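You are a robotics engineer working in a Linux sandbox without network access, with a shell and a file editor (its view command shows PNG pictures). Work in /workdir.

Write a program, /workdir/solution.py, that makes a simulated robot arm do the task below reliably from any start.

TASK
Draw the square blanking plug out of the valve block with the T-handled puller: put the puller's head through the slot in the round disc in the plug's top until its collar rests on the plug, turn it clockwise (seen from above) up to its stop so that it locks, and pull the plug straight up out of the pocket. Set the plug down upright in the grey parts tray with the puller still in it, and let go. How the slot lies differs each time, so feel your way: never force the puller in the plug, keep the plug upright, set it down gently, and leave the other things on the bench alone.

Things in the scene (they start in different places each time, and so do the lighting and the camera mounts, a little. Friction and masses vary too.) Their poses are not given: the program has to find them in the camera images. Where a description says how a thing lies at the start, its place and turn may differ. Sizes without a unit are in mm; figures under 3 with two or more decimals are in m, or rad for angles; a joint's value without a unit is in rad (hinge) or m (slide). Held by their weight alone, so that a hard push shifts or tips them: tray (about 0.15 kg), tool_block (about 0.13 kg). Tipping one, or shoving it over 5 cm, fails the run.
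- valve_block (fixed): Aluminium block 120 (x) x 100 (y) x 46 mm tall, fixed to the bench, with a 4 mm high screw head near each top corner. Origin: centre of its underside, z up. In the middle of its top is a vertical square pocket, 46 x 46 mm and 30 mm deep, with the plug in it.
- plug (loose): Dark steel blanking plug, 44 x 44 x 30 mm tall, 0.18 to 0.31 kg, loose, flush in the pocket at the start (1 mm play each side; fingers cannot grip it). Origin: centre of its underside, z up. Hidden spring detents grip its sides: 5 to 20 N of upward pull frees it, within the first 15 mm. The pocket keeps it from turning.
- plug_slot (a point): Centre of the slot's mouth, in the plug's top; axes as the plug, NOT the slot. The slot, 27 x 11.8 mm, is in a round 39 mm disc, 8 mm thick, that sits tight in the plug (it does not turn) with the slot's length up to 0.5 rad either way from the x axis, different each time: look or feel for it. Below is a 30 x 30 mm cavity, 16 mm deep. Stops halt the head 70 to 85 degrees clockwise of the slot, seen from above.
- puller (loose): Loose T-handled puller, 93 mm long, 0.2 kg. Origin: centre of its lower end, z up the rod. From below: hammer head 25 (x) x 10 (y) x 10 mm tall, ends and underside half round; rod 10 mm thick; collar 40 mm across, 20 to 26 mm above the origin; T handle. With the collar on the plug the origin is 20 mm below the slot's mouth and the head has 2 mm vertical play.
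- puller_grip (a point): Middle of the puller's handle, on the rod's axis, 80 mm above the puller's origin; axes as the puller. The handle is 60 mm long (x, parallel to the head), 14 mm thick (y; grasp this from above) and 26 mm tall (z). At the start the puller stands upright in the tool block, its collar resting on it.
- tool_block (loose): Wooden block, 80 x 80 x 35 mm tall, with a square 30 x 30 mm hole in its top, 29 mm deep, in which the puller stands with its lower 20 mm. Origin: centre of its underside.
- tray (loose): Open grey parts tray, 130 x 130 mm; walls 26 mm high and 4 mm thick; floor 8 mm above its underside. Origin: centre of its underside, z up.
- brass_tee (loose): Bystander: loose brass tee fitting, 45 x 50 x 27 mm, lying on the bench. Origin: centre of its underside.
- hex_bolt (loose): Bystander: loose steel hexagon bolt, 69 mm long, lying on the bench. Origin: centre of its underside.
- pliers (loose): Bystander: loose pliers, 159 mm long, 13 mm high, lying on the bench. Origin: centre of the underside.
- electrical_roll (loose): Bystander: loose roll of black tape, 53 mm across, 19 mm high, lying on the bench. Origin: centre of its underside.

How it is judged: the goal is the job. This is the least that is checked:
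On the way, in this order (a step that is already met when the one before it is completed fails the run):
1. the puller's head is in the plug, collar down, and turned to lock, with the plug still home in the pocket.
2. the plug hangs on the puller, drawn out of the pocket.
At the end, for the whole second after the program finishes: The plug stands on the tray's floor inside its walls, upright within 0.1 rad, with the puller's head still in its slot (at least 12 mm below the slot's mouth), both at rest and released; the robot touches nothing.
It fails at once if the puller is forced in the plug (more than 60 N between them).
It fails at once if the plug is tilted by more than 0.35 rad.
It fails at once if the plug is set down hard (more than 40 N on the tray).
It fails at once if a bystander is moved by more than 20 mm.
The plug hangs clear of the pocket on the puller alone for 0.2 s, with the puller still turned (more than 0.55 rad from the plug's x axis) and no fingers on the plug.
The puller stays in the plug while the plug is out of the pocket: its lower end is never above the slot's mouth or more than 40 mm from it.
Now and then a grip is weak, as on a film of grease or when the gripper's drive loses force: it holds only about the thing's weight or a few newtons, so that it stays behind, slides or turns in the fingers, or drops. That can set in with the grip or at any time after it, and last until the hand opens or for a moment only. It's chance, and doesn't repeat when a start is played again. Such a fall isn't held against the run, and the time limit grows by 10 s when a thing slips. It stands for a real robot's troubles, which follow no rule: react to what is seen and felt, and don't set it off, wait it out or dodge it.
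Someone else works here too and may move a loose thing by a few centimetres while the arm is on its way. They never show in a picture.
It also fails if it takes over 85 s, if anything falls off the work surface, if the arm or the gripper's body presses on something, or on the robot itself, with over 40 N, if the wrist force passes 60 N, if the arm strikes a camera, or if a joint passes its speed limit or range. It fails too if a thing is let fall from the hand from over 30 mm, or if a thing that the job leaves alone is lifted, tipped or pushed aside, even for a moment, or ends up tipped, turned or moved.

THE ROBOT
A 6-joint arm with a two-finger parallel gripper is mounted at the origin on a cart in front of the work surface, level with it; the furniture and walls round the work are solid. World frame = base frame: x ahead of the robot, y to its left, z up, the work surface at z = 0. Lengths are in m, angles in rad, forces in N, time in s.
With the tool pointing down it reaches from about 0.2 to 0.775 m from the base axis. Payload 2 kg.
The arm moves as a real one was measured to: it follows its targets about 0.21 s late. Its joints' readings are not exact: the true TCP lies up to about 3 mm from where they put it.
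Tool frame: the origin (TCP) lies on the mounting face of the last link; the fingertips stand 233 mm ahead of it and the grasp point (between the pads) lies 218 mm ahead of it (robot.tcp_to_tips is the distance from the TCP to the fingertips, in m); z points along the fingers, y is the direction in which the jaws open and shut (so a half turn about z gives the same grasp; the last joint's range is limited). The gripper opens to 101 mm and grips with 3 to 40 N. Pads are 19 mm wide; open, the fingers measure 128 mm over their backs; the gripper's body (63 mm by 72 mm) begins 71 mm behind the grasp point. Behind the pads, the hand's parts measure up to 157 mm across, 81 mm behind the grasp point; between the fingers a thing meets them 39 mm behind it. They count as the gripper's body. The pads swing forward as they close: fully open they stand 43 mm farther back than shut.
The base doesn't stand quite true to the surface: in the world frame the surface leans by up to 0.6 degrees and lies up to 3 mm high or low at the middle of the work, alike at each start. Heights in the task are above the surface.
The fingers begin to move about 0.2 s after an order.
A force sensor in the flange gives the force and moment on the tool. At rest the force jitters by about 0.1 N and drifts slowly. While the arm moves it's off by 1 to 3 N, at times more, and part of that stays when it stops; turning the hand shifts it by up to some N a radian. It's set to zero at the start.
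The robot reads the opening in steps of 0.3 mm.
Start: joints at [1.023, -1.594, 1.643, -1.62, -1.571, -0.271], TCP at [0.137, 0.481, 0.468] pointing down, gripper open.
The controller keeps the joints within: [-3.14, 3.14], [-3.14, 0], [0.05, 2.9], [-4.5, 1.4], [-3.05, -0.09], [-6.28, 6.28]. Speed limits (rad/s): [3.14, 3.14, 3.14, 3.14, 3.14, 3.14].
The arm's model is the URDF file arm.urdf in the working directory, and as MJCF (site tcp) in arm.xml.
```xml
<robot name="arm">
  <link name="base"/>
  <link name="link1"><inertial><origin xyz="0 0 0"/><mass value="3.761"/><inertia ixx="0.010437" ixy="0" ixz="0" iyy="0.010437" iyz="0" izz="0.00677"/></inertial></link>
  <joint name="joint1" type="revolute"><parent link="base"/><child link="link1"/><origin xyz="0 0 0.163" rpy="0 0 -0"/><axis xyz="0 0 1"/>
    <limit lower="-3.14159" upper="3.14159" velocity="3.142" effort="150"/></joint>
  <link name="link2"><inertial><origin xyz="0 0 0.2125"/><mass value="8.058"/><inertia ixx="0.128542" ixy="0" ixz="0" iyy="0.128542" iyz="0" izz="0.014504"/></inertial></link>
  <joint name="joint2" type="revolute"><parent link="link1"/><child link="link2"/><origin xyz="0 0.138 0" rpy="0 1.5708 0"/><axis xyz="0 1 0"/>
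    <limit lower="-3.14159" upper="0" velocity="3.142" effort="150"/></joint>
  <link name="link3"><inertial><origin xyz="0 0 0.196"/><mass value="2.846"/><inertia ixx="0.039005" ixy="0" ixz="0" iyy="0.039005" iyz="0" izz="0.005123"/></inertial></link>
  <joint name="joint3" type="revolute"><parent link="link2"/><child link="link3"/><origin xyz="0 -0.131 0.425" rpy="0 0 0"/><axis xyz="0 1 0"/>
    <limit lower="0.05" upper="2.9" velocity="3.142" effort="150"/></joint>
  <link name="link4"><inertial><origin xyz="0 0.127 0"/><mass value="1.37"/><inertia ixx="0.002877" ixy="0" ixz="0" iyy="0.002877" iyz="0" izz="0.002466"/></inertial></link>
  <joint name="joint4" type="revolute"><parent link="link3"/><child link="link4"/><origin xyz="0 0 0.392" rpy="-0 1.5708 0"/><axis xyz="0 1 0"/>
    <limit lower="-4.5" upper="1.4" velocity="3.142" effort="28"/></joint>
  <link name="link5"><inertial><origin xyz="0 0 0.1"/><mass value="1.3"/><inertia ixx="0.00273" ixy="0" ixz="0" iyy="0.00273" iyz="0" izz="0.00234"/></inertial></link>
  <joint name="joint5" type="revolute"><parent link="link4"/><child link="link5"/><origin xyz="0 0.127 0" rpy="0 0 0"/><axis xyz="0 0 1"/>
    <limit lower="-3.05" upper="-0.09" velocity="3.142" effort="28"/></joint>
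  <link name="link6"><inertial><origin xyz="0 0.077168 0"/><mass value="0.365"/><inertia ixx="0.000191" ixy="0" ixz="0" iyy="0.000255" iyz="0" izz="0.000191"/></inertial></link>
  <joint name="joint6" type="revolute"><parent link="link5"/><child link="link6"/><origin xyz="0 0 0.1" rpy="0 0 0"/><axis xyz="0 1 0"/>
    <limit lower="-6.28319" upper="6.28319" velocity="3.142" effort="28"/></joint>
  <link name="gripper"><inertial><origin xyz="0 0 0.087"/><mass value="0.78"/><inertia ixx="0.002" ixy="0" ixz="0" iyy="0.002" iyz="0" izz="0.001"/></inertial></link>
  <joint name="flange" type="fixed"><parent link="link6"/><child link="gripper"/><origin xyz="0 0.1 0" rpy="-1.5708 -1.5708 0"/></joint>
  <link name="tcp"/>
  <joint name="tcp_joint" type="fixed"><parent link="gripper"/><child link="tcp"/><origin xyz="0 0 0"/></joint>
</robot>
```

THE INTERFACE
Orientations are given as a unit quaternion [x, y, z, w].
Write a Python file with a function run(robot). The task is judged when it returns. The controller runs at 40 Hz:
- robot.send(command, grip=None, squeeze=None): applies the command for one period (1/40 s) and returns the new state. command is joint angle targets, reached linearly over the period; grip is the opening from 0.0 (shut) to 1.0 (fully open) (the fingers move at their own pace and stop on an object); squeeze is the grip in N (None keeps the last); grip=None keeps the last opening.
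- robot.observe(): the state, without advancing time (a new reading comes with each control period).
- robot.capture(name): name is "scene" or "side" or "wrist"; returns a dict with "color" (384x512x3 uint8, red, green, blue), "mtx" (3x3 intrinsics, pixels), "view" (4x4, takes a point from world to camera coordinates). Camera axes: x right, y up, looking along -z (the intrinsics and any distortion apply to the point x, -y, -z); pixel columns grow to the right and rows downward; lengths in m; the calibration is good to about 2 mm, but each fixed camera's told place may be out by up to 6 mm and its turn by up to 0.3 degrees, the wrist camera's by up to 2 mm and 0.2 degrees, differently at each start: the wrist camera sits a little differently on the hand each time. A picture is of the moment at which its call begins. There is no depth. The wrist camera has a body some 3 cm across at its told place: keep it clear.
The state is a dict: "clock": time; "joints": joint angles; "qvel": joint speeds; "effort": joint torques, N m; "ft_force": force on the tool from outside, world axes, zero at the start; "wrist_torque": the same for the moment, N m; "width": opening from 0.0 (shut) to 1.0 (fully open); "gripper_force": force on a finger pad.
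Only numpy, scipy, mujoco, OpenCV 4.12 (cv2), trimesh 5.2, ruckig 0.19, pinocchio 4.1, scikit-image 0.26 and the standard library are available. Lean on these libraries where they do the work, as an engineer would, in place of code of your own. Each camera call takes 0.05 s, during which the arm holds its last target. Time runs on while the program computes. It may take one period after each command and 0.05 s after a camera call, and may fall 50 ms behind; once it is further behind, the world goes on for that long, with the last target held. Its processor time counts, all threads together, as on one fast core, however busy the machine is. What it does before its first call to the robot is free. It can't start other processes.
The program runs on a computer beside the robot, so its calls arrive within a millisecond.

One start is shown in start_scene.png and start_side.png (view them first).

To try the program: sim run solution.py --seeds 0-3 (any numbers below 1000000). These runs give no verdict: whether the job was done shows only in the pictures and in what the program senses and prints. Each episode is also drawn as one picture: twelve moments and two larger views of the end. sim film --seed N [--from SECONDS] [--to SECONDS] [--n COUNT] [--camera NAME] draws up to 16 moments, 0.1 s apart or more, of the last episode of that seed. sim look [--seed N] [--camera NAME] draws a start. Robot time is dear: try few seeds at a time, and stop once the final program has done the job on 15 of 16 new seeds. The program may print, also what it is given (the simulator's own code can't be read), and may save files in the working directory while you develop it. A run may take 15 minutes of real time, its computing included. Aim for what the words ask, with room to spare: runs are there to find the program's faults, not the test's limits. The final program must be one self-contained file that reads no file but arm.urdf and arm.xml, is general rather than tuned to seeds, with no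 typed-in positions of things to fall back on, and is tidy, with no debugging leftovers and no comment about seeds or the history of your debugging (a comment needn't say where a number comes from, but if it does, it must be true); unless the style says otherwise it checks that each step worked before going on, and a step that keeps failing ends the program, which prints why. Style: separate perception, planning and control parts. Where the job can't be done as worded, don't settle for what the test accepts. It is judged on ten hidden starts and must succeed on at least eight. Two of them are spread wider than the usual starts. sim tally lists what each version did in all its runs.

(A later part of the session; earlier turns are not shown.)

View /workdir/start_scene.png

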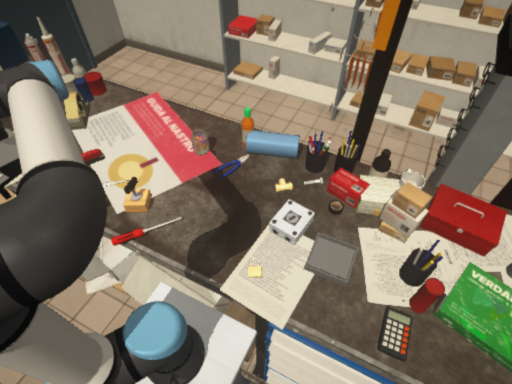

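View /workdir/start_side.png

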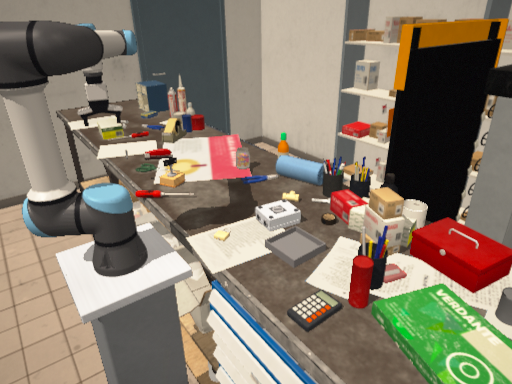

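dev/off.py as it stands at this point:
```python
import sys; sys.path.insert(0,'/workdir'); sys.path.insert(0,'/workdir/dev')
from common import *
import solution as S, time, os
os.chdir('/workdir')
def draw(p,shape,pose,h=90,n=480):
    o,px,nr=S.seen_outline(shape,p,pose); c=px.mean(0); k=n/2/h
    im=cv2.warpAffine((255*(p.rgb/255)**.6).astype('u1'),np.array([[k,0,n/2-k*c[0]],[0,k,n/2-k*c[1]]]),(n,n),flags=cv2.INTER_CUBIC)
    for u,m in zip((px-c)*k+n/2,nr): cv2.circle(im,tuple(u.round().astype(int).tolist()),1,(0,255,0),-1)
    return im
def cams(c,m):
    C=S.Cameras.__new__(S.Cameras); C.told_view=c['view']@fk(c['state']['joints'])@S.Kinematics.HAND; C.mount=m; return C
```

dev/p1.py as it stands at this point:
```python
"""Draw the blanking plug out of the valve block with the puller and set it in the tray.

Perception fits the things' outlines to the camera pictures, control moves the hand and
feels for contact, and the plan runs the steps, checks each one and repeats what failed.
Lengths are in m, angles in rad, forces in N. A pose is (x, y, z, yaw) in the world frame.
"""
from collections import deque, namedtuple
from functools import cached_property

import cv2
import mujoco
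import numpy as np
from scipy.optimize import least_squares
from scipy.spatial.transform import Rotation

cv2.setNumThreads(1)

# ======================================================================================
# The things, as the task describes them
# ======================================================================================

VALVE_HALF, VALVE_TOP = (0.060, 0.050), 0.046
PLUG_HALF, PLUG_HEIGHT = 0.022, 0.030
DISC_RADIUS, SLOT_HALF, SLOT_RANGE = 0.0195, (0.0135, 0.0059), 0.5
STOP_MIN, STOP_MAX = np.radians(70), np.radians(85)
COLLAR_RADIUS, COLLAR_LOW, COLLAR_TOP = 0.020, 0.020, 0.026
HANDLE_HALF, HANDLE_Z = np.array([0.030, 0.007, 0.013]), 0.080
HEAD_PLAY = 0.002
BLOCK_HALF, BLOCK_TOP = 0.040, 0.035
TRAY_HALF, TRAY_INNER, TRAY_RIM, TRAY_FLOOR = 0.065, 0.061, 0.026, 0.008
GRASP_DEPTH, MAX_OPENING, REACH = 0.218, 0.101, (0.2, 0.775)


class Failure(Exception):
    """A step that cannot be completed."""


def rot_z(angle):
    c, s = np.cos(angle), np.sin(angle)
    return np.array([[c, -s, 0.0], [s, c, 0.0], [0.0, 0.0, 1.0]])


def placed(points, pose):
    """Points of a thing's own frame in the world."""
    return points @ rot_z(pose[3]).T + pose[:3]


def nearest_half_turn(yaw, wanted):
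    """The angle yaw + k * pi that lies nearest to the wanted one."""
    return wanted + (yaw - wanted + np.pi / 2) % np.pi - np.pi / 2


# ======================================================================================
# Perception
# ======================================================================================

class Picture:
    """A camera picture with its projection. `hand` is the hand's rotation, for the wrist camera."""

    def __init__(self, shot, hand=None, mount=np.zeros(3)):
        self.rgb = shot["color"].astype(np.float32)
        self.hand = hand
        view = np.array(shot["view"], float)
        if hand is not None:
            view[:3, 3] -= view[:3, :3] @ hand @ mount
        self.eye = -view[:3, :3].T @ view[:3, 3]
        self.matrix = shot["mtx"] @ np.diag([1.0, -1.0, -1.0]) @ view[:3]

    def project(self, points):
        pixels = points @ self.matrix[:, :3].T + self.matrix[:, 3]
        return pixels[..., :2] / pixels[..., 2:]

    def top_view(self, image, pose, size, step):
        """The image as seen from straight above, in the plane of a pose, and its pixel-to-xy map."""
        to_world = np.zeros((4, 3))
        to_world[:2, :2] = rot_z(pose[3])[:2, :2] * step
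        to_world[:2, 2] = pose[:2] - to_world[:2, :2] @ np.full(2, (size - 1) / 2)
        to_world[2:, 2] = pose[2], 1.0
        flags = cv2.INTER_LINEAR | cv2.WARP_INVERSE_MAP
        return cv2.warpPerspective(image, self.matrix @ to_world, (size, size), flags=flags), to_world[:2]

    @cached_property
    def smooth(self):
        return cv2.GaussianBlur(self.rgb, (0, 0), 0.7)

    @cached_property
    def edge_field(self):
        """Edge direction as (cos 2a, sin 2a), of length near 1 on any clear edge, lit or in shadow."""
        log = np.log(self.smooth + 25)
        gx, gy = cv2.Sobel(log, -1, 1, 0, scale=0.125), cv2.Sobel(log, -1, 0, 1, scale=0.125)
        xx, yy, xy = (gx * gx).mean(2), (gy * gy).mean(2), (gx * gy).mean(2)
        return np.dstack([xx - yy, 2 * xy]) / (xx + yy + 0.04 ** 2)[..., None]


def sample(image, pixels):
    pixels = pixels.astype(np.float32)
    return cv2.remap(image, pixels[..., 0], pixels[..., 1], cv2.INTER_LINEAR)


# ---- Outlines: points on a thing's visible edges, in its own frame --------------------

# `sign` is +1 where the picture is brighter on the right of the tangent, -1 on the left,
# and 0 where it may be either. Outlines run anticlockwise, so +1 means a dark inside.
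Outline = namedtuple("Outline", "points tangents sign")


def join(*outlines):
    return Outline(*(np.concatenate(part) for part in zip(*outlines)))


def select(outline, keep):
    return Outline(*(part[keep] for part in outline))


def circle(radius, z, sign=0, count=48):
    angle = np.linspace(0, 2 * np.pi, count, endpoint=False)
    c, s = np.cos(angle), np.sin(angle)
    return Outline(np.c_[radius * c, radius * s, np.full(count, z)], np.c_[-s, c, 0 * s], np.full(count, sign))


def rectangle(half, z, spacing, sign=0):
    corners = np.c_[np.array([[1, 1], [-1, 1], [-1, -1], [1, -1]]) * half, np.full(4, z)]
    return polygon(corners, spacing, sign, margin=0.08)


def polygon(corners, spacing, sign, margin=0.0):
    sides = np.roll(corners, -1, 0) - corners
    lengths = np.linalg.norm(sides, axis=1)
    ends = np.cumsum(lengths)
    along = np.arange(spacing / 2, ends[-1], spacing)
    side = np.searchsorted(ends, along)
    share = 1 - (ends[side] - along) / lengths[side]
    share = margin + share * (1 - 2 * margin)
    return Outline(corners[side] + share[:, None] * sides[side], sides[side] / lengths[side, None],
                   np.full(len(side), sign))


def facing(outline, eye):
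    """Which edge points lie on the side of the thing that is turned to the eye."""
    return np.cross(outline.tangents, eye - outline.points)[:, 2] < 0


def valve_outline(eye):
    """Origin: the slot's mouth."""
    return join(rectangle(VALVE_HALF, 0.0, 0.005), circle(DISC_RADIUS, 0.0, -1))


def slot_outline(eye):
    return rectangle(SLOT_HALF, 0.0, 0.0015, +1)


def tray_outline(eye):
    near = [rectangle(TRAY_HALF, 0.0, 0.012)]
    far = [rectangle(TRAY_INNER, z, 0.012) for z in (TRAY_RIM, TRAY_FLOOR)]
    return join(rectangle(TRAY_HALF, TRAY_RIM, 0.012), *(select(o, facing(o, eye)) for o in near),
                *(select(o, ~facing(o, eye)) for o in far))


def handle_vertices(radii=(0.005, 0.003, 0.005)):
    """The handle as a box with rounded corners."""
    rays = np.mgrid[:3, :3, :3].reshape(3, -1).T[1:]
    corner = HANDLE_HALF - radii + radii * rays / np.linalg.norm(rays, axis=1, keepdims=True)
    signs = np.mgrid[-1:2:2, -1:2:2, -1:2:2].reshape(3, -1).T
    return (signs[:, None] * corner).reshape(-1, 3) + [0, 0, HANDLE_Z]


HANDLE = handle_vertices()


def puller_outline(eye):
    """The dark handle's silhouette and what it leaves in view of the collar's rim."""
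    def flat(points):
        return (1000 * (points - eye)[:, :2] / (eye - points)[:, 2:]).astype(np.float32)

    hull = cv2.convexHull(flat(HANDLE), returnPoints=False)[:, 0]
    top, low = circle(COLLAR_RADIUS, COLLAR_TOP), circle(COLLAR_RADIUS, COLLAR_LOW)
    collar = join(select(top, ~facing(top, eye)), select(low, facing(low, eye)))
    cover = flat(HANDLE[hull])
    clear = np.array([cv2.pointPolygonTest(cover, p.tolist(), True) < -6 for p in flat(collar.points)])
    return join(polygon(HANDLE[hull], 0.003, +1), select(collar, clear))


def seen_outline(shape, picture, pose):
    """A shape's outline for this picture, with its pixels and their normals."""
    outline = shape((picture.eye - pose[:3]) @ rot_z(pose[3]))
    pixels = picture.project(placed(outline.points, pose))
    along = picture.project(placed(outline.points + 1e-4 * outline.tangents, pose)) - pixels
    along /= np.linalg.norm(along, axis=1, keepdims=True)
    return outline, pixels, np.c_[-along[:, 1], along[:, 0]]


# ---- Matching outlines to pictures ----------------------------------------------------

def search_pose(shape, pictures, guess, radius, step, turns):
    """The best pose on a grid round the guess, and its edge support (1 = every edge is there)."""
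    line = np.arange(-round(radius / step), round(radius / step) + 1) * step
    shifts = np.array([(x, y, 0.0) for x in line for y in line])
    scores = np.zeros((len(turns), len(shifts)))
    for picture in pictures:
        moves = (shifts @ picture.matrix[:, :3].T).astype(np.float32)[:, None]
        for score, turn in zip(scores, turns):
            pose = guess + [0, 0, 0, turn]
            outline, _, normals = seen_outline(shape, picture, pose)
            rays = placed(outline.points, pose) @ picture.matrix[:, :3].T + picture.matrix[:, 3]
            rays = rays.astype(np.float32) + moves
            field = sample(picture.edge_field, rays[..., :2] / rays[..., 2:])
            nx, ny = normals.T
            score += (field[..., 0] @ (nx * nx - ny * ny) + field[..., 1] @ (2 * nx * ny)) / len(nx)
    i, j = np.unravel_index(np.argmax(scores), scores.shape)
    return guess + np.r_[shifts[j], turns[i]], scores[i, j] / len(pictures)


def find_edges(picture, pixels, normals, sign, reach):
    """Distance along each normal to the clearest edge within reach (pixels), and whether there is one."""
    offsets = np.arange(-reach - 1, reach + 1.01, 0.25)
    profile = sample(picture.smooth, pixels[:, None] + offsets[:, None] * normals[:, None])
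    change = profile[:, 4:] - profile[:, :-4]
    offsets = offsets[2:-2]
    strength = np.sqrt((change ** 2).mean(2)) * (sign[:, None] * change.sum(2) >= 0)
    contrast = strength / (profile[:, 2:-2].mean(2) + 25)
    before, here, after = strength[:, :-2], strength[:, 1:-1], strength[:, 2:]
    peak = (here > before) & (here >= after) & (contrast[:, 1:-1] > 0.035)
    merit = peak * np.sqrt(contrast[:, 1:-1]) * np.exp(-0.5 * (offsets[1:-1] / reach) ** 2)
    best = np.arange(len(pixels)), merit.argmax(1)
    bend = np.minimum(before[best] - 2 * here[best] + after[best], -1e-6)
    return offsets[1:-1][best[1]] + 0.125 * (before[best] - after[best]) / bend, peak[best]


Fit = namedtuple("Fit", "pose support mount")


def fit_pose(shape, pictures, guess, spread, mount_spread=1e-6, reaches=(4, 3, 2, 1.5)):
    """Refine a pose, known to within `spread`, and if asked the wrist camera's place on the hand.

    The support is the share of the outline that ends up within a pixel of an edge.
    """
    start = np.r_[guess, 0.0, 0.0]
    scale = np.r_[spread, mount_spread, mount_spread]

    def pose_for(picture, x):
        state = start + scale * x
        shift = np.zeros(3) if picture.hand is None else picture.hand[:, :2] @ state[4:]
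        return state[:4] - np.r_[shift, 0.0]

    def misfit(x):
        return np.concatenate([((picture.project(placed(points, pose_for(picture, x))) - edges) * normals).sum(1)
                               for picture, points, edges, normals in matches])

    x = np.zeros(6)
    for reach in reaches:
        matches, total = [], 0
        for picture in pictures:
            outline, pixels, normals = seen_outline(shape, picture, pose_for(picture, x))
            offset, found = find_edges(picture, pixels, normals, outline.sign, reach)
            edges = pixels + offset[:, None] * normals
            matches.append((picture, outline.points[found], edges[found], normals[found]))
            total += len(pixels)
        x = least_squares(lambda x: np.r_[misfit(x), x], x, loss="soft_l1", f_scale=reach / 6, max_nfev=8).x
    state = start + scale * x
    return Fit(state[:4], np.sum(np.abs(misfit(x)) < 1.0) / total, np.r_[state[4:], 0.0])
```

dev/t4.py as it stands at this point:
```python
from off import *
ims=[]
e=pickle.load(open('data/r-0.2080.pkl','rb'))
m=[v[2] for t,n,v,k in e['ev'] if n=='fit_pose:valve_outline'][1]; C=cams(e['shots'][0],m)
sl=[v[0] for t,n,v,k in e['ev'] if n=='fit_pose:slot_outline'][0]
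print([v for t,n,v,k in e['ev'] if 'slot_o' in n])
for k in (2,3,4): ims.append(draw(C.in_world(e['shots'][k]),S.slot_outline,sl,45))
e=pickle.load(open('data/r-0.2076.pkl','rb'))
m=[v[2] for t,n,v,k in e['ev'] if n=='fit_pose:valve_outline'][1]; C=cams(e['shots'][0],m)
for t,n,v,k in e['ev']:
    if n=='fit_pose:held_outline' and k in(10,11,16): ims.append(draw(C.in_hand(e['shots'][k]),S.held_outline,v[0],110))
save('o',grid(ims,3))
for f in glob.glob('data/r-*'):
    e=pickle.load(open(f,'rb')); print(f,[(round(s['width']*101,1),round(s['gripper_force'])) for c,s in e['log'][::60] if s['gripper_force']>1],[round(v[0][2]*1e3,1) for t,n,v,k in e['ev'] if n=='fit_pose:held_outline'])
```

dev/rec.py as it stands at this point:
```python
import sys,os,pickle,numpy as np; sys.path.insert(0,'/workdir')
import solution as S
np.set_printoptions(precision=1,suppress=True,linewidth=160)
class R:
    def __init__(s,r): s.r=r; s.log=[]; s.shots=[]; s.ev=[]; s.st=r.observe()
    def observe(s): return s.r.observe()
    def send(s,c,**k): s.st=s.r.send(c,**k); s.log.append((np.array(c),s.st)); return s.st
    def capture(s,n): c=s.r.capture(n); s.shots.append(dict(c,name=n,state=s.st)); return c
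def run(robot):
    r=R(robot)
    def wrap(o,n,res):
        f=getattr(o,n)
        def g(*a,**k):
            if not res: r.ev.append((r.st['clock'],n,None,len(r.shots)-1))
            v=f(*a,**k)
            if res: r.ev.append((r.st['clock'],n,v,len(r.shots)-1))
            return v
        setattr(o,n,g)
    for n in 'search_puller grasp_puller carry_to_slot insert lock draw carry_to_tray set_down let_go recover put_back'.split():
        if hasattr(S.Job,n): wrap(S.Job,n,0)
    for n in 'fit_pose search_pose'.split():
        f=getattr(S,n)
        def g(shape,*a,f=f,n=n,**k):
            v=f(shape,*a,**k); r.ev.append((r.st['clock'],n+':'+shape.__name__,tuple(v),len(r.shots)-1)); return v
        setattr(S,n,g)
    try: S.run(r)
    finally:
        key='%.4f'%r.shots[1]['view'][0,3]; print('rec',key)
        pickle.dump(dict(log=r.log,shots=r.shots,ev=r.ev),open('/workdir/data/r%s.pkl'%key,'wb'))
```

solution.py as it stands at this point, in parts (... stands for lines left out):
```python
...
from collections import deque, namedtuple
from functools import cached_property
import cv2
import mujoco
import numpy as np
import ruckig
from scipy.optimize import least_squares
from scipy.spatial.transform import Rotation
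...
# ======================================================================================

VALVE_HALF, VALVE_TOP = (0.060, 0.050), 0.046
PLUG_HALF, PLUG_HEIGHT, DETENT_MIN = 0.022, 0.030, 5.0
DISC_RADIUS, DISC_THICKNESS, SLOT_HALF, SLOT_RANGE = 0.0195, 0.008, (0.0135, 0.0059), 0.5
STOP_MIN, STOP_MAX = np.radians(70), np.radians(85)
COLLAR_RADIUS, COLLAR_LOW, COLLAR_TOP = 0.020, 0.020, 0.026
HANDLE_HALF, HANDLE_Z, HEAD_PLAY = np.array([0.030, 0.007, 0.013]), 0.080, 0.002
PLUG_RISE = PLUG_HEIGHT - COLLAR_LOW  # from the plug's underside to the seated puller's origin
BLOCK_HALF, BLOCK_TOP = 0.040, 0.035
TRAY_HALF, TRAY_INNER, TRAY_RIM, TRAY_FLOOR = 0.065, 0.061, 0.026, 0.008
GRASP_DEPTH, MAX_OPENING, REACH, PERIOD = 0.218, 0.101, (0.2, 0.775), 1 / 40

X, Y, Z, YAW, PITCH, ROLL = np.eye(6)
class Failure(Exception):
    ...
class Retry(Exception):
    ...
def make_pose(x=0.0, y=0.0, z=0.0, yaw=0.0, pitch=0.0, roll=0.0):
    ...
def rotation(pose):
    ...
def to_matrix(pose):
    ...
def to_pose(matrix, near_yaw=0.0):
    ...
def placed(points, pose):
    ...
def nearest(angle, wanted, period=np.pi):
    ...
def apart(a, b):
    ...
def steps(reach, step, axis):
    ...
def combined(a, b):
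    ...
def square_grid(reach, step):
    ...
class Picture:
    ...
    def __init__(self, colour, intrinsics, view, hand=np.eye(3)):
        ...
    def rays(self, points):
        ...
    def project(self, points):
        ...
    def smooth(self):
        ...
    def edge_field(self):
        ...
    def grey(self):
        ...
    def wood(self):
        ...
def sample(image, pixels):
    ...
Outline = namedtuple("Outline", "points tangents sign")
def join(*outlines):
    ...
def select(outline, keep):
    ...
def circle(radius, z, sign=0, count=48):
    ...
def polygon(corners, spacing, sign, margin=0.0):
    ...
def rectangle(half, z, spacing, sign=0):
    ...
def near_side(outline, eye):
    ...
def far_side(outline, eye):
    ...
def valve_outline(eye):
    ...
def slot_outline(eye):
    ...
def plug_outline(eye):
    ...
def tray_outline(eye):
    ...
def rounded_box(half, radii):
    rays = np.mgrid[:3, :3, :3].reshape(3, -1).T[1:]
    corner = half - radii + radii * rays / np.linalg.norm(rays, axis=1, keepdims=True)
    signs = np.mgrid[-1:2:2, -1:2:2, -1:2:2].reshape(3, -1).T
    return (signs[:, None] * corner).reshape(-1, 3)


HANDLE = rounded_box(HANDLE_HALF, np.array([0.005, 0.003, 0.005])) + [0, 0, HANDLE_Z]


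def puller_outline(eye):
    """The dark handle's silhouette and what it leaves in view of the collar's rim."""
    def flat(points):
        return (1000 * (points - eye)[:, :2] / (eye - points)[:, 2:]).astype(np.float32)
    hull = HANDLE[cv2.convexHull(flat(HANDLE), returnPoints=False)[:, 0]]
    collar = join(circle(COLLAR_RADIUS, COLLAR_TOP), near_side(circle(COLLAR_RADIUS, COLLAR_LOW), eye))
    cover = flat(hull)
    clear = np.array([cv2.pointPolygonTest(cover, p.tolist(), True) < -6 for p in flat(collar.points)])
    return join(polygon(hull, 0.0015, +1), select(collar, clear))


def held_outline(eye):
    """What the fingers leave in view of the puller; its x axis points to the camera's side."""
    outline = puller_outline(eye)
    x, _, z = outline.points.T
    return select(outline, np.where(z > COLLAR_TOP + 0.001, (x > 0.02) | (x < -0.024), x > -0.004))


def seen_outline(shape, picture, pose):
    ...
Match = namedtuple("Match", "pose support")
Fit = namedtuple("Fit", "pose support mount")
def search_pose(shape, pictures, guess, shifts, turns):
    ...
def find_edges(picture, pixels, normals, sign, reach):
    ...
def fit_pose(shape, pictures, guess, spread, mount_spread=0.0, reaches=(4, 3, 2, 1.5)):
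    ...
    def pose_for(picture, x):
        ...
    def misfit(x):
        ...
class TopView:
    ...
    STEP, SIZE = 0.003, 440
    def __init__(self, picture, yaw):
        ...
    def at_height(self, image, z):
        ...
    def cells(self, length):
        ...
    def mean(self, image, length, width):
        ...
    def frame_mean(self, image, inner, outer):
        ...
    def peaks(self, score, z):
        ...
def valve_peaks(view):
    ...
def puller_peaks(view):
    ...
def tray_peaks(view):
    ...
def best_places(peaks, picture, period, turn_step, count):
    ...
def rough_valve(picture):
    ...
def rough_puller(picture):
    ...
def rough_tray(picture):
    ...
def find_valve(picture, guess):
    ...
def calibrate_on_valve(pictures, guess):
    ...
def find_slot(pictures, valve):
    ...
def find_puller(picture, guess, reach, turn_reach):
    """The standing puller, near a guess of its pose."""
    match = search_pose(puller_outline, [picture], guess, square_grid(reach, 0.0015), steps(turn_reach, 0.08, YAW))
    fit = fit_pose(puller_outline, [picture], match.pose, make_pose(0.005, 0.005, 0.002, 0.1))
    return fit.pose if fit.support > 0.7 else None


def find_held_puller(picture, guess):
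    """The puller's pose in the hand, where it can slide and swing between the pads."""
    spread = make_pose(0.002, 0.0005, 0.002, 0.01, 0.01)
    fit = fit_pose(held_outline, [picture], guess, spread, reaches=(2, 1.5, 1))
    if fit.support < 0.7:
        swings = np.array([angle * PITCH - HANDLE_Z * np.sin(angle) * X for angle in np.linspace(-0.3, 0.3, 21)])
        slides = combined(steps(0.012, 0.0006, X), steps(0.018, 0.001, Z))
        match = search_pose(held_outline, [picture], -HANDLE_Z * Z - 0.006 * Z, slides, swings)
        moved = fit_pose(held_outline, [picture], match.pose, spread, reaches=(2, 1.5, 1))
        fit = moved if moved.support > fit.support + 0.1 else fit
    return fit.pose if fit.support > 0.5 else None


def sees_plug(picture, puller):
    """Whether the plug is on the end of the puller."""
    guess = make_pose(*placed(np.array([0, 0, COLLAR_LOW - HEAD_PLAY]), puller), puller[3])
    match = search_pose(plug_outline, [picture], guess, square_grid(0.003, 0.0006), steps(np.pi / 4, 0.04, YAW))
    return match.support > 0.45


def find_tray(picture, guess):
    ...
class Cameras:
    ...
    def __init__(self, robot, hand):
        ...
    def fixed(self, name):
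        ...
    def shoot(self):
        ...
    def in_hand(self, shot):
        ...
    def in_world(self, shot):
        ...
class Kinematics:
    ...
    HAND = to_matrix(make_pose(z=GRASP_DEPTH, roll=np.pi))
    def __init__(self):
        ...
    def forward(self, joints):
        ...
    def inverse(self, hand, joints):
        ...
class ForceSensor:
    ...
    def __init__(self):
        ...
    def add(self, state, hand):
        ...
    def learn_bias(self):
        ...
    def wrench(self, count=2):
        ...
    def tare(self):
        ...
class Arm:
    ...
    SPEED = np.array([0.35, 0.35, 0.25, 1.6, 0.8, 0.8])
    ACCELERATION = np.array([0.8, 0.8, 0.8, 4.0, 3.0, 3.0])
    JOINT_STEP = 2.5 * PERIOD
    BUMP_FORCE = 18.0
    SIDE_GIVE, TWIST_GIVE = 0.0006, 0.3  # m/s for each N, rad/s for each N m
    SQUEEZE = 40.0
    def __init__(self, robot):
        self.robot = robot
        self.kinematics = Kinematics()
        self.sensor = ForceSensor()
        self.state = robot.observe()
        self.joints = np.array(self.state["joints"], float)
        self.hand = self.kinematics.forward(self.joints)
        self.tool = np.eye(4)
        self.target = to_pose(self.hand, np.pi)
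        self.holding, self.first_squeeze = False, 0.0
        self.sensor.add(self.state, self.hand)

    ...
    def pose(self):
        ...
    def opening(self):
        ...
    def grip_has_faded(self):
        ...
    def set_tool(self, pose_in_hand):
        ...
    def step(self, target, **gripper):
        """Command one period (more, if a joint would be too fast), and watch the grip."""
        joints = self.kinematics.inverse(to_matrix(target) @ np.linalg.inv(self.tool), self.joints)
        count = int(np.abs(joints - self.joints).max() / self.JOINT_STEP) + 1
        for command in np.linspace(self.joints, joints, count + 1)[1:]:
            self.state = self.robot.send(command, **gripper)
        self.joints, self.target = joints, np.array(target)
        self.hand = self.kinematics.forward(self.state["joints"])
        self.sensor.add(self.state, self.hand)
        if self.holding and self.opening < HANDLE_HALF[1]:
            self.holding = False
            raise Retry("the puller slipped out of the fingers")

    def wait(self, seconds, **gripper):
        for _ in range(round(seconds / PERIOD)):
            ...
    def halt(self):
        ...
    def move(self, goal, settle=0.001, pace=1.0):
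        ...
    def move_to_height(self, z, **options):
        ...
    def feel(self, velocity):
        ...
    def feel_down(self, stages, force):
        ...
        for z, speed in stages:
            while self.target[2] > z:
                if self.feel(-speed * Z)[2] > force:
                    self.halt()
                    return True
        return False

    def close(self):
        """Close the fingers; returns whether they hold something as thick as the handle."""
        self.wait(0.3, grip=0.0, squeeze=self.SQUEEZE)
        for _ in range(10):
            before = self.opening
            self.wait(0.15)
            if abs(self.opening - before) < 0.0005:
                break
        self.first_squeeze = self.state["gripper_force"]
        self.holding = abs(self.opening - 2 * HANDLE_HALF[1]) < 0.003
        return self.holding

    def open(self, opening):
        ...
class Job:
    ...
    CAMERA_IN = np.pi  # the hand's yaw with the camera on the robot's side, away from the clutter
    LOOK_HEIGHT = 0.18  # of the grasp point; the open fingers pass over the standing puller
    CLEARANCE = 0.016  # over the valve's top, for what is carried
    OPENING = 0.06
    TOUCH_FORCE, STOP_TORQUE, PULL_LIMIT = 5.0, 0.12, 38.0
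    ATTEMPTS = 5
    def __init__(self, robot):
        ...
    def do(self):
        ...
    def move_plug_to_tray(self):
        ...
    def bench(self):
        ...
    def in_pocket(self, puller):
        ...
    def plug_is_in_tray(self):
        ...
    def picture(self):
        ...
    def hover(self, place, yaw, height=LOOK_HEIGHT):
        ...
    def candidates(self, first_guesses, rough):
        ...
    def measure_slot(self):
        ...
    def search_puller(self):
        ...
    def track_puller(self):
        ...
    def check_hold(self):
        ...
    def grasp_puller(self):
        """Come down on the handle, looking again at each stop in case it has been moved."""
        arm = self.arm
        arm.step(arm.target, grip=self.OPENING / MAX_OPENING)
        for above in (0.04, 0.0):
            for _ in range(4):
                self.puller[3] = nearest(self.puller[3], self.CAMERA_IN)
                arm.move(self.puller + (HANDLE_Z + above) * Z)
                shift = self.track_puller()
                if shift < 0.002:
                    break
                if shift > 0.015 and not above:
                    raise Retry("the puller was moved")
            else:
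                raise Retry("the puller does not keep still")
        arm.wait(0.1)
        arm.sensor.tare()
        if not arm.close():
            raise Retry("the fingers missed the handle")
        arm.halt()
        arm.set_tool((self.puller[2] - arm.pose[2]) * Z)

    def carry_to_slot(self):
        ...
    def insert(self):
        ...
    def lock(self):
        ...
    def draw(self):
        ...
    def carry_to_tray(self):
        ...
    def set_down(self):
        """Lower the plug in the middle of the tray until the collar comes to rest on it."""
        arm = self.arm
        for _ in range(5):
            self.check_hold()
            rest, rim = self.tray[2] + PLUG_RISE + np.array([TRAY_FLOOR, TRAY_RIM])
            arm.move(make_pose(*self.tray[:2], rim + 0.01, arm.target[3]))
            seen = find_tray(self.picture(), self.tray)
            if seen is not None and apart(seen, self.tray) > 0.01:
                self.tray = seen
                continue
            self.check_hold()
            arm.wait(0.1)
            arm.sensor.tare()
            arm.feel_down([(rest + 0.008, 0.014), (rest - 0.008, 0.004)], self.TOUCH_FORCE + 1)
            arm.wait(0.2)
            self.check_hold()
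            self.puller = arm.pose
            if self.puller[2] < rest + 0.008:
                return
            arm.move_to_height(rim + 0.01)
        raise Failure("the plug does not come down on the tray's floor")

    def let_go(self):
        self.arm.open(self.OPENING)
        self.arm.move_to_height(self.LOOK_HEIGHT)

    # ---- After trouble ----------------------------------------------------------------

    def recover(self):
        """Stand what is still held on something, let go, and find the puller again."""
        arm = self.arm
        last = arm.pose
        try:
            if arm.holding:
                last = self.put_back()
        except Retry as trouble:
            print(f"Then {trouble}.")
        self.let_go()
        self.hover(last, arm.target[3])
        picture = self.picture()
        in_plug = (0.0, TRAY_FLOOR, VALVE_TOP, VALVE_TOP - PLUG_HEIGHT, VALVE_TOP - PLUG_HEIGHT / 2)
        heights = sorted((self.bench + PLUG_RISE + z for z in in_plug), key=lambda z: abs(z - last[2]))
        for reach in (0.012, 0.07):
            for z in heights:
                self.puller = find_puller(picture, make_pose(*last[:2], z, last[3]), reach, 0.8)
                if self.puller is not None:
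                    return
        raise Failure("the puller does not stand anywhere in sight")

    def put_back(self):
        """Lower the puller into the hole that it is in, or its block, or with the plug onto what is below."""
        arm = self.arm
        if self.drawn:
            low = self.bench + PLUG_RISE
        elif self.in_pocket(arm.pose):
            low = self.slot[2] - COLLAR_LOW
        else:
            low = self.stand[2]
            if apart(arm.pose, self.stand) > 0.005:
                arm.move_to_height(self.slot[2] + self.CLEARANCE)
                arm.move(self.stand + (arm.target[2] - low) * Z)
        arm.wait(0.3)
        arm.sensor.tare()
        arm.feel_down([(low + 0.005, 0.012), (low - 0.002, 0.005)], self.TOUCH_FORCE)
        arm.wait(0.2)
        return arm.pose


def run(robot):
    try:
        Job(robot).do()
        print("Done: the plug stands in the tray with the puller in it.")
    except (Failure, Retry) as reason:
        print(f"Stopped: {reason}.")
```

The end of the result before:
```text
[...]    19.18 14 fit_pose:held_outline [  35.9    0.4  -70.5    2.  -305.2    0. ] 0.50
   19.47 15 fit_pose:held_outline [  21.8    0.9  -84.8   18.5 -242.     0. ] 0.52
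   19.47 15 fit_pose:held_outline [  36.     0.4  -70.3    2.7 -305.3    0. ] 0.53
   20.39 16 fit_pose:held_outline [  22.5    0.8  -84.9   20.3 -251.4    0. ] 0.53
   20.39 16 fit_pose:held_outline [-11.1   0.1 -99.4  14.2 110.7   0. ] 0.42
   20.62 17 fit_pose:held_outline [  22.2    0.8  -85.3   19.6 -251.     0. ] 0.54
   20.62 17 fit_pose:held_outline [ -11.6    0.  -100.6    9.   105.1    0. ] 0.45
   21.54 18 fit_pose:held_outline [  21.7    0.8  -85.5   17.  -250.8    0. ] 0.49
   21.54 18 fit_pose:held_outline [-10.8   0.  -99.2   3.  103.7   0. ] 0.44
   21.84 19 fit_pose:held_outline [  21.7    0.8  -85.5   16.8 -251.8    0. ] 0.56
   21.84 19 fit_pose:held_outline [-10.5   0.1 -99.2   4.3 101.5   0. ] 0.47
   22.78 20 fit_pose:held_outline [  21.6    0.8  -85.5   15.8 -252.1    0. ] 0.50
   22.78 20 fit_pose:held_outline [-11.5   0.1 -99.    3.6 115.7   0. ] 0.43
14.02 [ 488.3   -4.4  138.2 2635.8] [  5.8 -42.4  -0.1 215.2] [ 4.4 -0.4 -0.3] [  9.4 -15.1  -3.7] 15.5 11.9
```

```bash
cd /workdir; cp solution.py dev/v2.py; python3 - <<'E'
s=open('solution.py').read()
def rep(a,b,n=1):
    global s
    assert s.count(a)==n,(a,s.count(a)); s=s.replace(a,b)
def between(a,b,new):
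    global s
    i=s.index(a); j=s.index(b,i) if b else len(s); s=s[:i]+new+s[j:]
between('HANDLE = rounded_box','def held_outline','''def cylinder(radius, low, top):
    return np.r_[circle(radius, low, count=24).points, circle(radius, top, count=24).points]


HANDLE = rounded_box(HANDLE_HALF, np.array([0.005, 0.003, 0.005])) + [0, 0, HANDLE_Z]
COLLAR = cylinder(COLLAR_RADIUS, COLLAR_LOW, COLLAR_TOP)
ROD = cylinder(HEAD_HALF[1], HEAD_HALF[2], HANDLE_Z - HANDLE_HALF[2])
HEAD = rounded_box(HEAD_HALF, np.full(3, HEAD_HALF[1] - 0.001)) + [0, 0, HEAD_HALF[2]]


class Silhouette:
    """A convex part as the eye sees it."""

    def __init__(self, vertices, eye):
        self.eye = eye
        self.axes = Rotation.align_vectors([eye - vertices.mean(0)], [[0, 0, 1]])[0].as_matrix()
        self.corners = vertices[cv2.convexHull(self.flat(vertices), returnPoints=False)[:, 0]]

    def flat(self, points):
        local = (points - self.eye) @ self.axes
        return (-1000 * local[:, :2] / local[:, 2:]).astype(np.float32)

    def leaves(self, outline):
        """What lies clear of this part, of another part's outline."""
        cover = self.flat(self.corners)
        clear = [cv2.pointPolygonTest(cover, point.tolist(), True) < -6 for point in self.flat(outline.points)]
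        return select(outline, np.array(clear, bool))


def puller_outline(eye):
    """The standing puller: its dark handle, and what that leaves in view of the collar's rims."""
    handle = Silhouette(HANDLE, eye)
    collar = join(circle(COLLAR_RADIUS, COLLAR_TOP), near_side(circle(COLLAR_RADIUS, COLLAR_LOW), eye))
    return join(polygon(handle.corners, 0.0015, +1), handle.leaves(collar))


def profile_outline(eye):
    """The whole puller, seen from the side."""
    parts = [Silhouette(vertices, eye) for vertices in (HANDLE, COLLAR, ROD, HEAD)]
    outlines = []
    for part in parts:
        outline = polygon(part.corners, 0.003, 0)
        for other in parts:
            outline = outline if other is part else other.leaves(outline)
        outlines.append(outline)
    return join(*outlines)


''')
between('def find_held_puller','def sees_plug','''def hanging(handle, yaw=0.0, pitch=0.0, roll=0.0):
    """The pose of a puller that is turned so, with the middle of its handle at a given point."""
    pose = make_pose(*handle, yaw, pitch, roll)
    return pose - HANDLE_Z * make_pose(*rotation(pose)[:, 2])


def find_held_puller(picture, guess):
    """The puller's pose in the hand, where it can slide and swing between the pads."""
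    def refined(pose, roll_spread):
        spread = make_pose(0.002, 0.0005 + HANDLE_Z * roll_spread, 0.002, 0.01, 0.01, roll_spread)
        return fit_pose(held_outline, [picture], pose, spread, reaches=(2, 1.5, 1))

    fit = refined(guess, 0.0)
    if fit.support < 0.7:
        swings = np.array([hanging((0, 0, -0.01), pitch=pitch) for pitch in np.linspace(-0.3, 0.3, 17)])
        slides = combined(steps(0.012, 0.0006, X), steps(0.018, 0.001, Z))
        match = search_pose(held_outline, [picture], np.zeros(6), slides, swings)
        fit = refined(match.pose, 0.0)
    if fit.support < 0.7:
        handle = placed(HANDLE_Z * Z[:3], match.pose)
        swings = np.array([hanging(handle, 0, pitch, roll) for pitch in np.linspace(-0.3, 0.3, 17)
                           for roll in np.linspace(-0.2, 0.2, 17)])
        slides = combined(combined(steps(0.002, 0.001, X), steps(0.001, 0.001, Y)), steps(0.002, 0.002, Z))
        fit = refined(search_pose(held_outline, [picture], np.zeros(6), slides, swings).pose, 0.02)
    return fit.pose if fit.support > 0.65 else None


def find_lying_puller(picture, place):
    """The puller lying on its collar's rim and the flat of its handle, round a place on a level face."""
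    slope = np.arctan2(COLLAR_RADIUS - HANDLE_HALF[1], HANDLE_Z + HANDLE_HALF[2] - COLLAR_TOP)
    height = HANDLE_HALF[1] + HANDLE_HALF[2] * np.sin(slope)
    turns = np.array([hanging((0, 0, height), yaw, 0, np.pi / 2 + slope) for yaw in np.arange(-np.pi, np.pi, 0.08)])
    match = search_pose(profile_outline, [picture], make_pose(*place[:3]), square_grid(0.12, 0.002), turns)
    fit = fit_pose(profile_outline, [picture], match.pose, make_pose(0.005, 0.005, 0.002, 0.05))
    return fit.pose if fit.support > 0.55 else None


def find_pinched_puller(picture):
    """The pose in the hand of a puller that is held by its handle's ends and has swung about them."""
    swings = np.array([hanging((0, 0, 0), -np.pi / 2, 0, roll) for roll in np.arange(-0.3, 1.8, 0.025)])
    slides = combined(steps(0.012, 0.0008, X), steps(0.012, 0.001, Z))
    match = search_pose(profile_outline, [picture], np.zeros(6), slides, swings)
    fit = fit_pose(profile_outline, [picture], match.pose, make_pose(0.002, 0.0005, 0.002, 0.01, 0.01, 0.02))
    return fit.pose if fit.support > 0.5 else None


''')
rep("HANDLE_HALF, HANDLE_Z, HEAD_PLAY = np.array([0.030, 0.007, 0.013]), 0.080, 0.002","HANDLE_HALF, HANDLE_Z = np.array([0.030, 0.007, 0.013]), 0.080\nHEAD_HALF, HEAD_PLAY = np.array([0.0125, 0.005, 0.005]), 0.002")
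rep("self.holding, self.first_squeeze = False, 0.0\n","self.holding, self.first_squeeze = False, 0.0\n        self.last_held = self.target\n")
rep('''        if self.holding and self.opening < HANDLE_HALF[1]:
            self.holding = False
            raise Retry("the puller slipped out of the fingers")
''','''        if self.holding and self.opening < HANDLE_HALF[1]:
            self.holding = False
            raise Retry("the puller slipped out of the fingers")
        if self.holding and self.state["gripper_force"] > 2.0:
            self.last_held = self.pose
''')
between('    def close(self)','    def open(','''    def close(self, size, squeeze=SQUEEZE):
        """Close the fingers; returns whether they hold something of the given size."""
        self.wait(0.3, grip=0.0, squeeze=squeeze)
        for _ in range(15):
            before = self.opening
            self.wait(0.15)
            if abs(self.opening - before) < 0.0005:
                break
        self.first_squeeze = self.state["gripper_force"]
        self.holding = abs(self.opening - size) < 0.003
        return self.holding

''')
rep("arm.close():","arm.close(2 * HANDLE_HALF[1]):")
between('    def recover(self)','    def put_back','''    def recover(self):
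        """Stand what is still held on something, let go, and get the puller standing in sight again."""
        arm = self.arm
        dropped = not arm.holding
        try:
            if arm.holding:
                self.put_back()
        except Retry as trouble:
            print(f"Then {trouble}.")
            dropped = True
        last = arm.last_held if dropped and arm.tool[2, 3] else arm.pose
        self.let_go()
        self.hover(last, arm.target[3])
        self.puller = self.find_standing(last)
        if self.puller is None and not self.drawn:
            self.stand_up(last)
            self.puller = self.find_standing(self.stand)
        if self.puller is None:
            raise Failure("the puller does not stand anywhere in sight")

    def find_standing(self, last):
        """Look for the puller in its block or in the plug, wherever that may be, round where it was last."""
        if self.drawn:
            plug_heights = 0.0, TRAY_FLOOR, VALVE_TOP, VALVE_TOP - PLUG_HEIGHT
            guesses = [make_pose(*last[:2], self.bench + PLUG_RISE + z) for z in plug_heights]
        else:
            guesses = [self.stand] + [self.slot + (z - COLLAR_LOW) * Z for z in (0.0, 0.01, 0.02)]
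        guesses = [make_pose(*guess[:3], last[3]) for guess in guesses if apart(guess, last) < 0.07]
        picture = self.picture()
        for reach in (0.012, 0.06):
            for guess in guesses:
                puller = find_puller(picture, guess, reach, 0.8)
                if puller is not None:
                    return puller
        return None

    def stand_up(self, last):
        """Pinch the fallen puller by its handle's ends, let it swing down, and put it in its block."""
        arm = self.arm
        arm.open(2 * HANDLE_HALF[0] + 0.014)
        self.hover(last, arm.target[3], height=0.26)
        picture = self.picture()
        lying = find_lying_puller(picture, make_pose(*last[:2], self.bench))
        if lying is None and apart(last, self.slot) < 0.12:
            lying = find_lying_puller(picture, self.slot)
        if lying is None:
            raise Failure("the fallen puller was not found lying flat")
        for above in (0.08, 0.03):
            pinch = make_pose(*placed((HANDLE_Z + 0.003) * Z[:3], lying), nearest(lying[3] + np.pi / 2, np.pi / 2, 2 * np.pi))
            arm.move(pinch + max(above, self.slot[2] + 0.03 - pinch[2] if above > 0.05 else 0) * Z)
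            lying = fit_pose(profile_outline, [self.picture()], lying, make_pose(0.005, 0.005, 0.002, 0.05)).pose
        arm.move(pinch + 0.004 * Z, pace=0.4)
        arm.sensor.tare()
        if not arm.feel_down([(pinch[2] - 0.02, 0.008)], self.TOUCH_FORCE):
            raise Failure("the bench was not felt beside the fallen puller")
        arm.move_to_height(arm.target[2] + 0.0075, settle=0.0005)
        if not arm.close(2 * HANDLE_HALF[0], squeeze=3.0):
            raise Failure("the fingers missed the fallen puller")
        arm.move_to_height(self.slot[2] + self.CLEARANCE + HANDLE_Z + 0.01, pace=0.25)
        arm.wait(1.0)
        arm.wait(0.5, squeeze=Arm.SQUEEZE / 2)
        hold = find_pinched_puller(self.cameras.in_hand(self.cameras.shoot()))
        if hold is None or hold[5] > 1.1:
            raise Failure("the fallen puller did not swing down")
        arm.set_tool(hold)
        lean = -np.pi / 2 * np.sign(self.stand[1])
        yaw = nearest(lean, arm.target[3] + np.pi / 2, 2 * np.pi) - np.pi / 2
        arm.move(make_pose(*self.stand[:2], self.slot[2] + self.CLEARANCE, yaw), pace=0.7)
        self.put_back()
        self.let_go()
        self.hover(self.stand, arm.target[3])

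''')
rep('''        arm.wait(0.2)
        return arm.pose
''','''        arm.wait(0.2)
''')
open('solution.py','w').write(s)
E
sed -i 's/recover put_back/recover put_back stand_up/' dev/rec.py
cat > dev/t6.py <<'E'
from off import *
ims=[]
e=pickle.load(open('data/r-0.1850.pkl','rb')); m=[v[2] for t,n,v,k in e['ev'] if n=='fit_pose:valve_outline'][-1]; C=cams(e['shots'][0],m)
of=S.fit_pose
def fp(*a,**k):
    f=of(*a,**k); print('  ',f.pose*1e3,f.support); global last; last=f.pose; return f
S.fit_pose=fp
c=e['shots'][-1]; p=C.in_world(c); h=fk(c['state']['joints'])[:3,3]; t=time.time(); S.find_lying_puller(p,np.r_[h[:2],-.002]); print(time.time()-t); ims.append(draw(p,S.profile_outline,last))
e=pickle.load(open('data/r-0.1998.pkl','rb')); m=[v[2] for t,n,v,k in e['ev'] if n=='fit_pose:valve_outline'][-1]; C=cams(e['shots'][0],m)
for k in (8,9,10,14,20):
    p=C.in_hand(e['shots'][k]); t=time.time(); S.find_held_puller(p,-.08*S.Z); print(time.time()-t); ims.append(draw(p,S.held_outline,last))
save('o',grid(ims,3))
E
python3 dev/t6.py
```

View /workdir/pics/o.png

```text
   [ 538.0377  184.5129   18.2109 -217.4418    0.     1762.4448] 0.8560606060606061
4.5218915939331055
   [ -0.3561   0.0091 -80.6775   0.7497  10.1698   0.    ] 0.9439252336448598
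0.012309074401855469
   [ -0.3454   0.0711 -79.7445  32.1452   2.9437   0.    ] 0.27102803738317754
   [  16.4076    0.2189 -103.3399  -18.5096 -280.0843    0.    ] 0.4700854700854701
   [ -17.7097   17.3823 -103.5141    0.1838  175.9649  196.7893] 0.6966292134831461
0.3047444820404053
   [ -0.7702   0.7928 -80.4222  10.703   -3.6959   0.    ] 0.33962264150943394
   [ -12.1525   -0.1393 -103.2675    1.9587   76.135     0.    ] 0.46017699115044247
   [-11.9339  13.4161 -94.4454  22.7584 149.0135 154.3466] 0.8764044943820225
0.29565882682800293
   [  0.2542   0.832  -79.5281  -2.9859  -5.1283   0.    ] 0.40186915887850466
   [  35.8495    0.3772  -70.3068    0.4694 -302.6835    0.    ] 0.5294117647058824
   [  36.0456   -0.0171  -70.218     1.6325 -306.0201   -5.3224] 0.5423728813559322
0.29709863662719727
   [ -1.1386   0.7101 -79.5361   0.4125  39.9136   0.    ] 0.41284403669724773
   [ -9.765    0.069  -99.0918   3.6872  91.5672   0.    ] 0.509090909090909
   [ -9.8989   6.7536 -95.9901   6.708  124.1861  75.7857] 0.7916666666666666
0.29465436935424805
```

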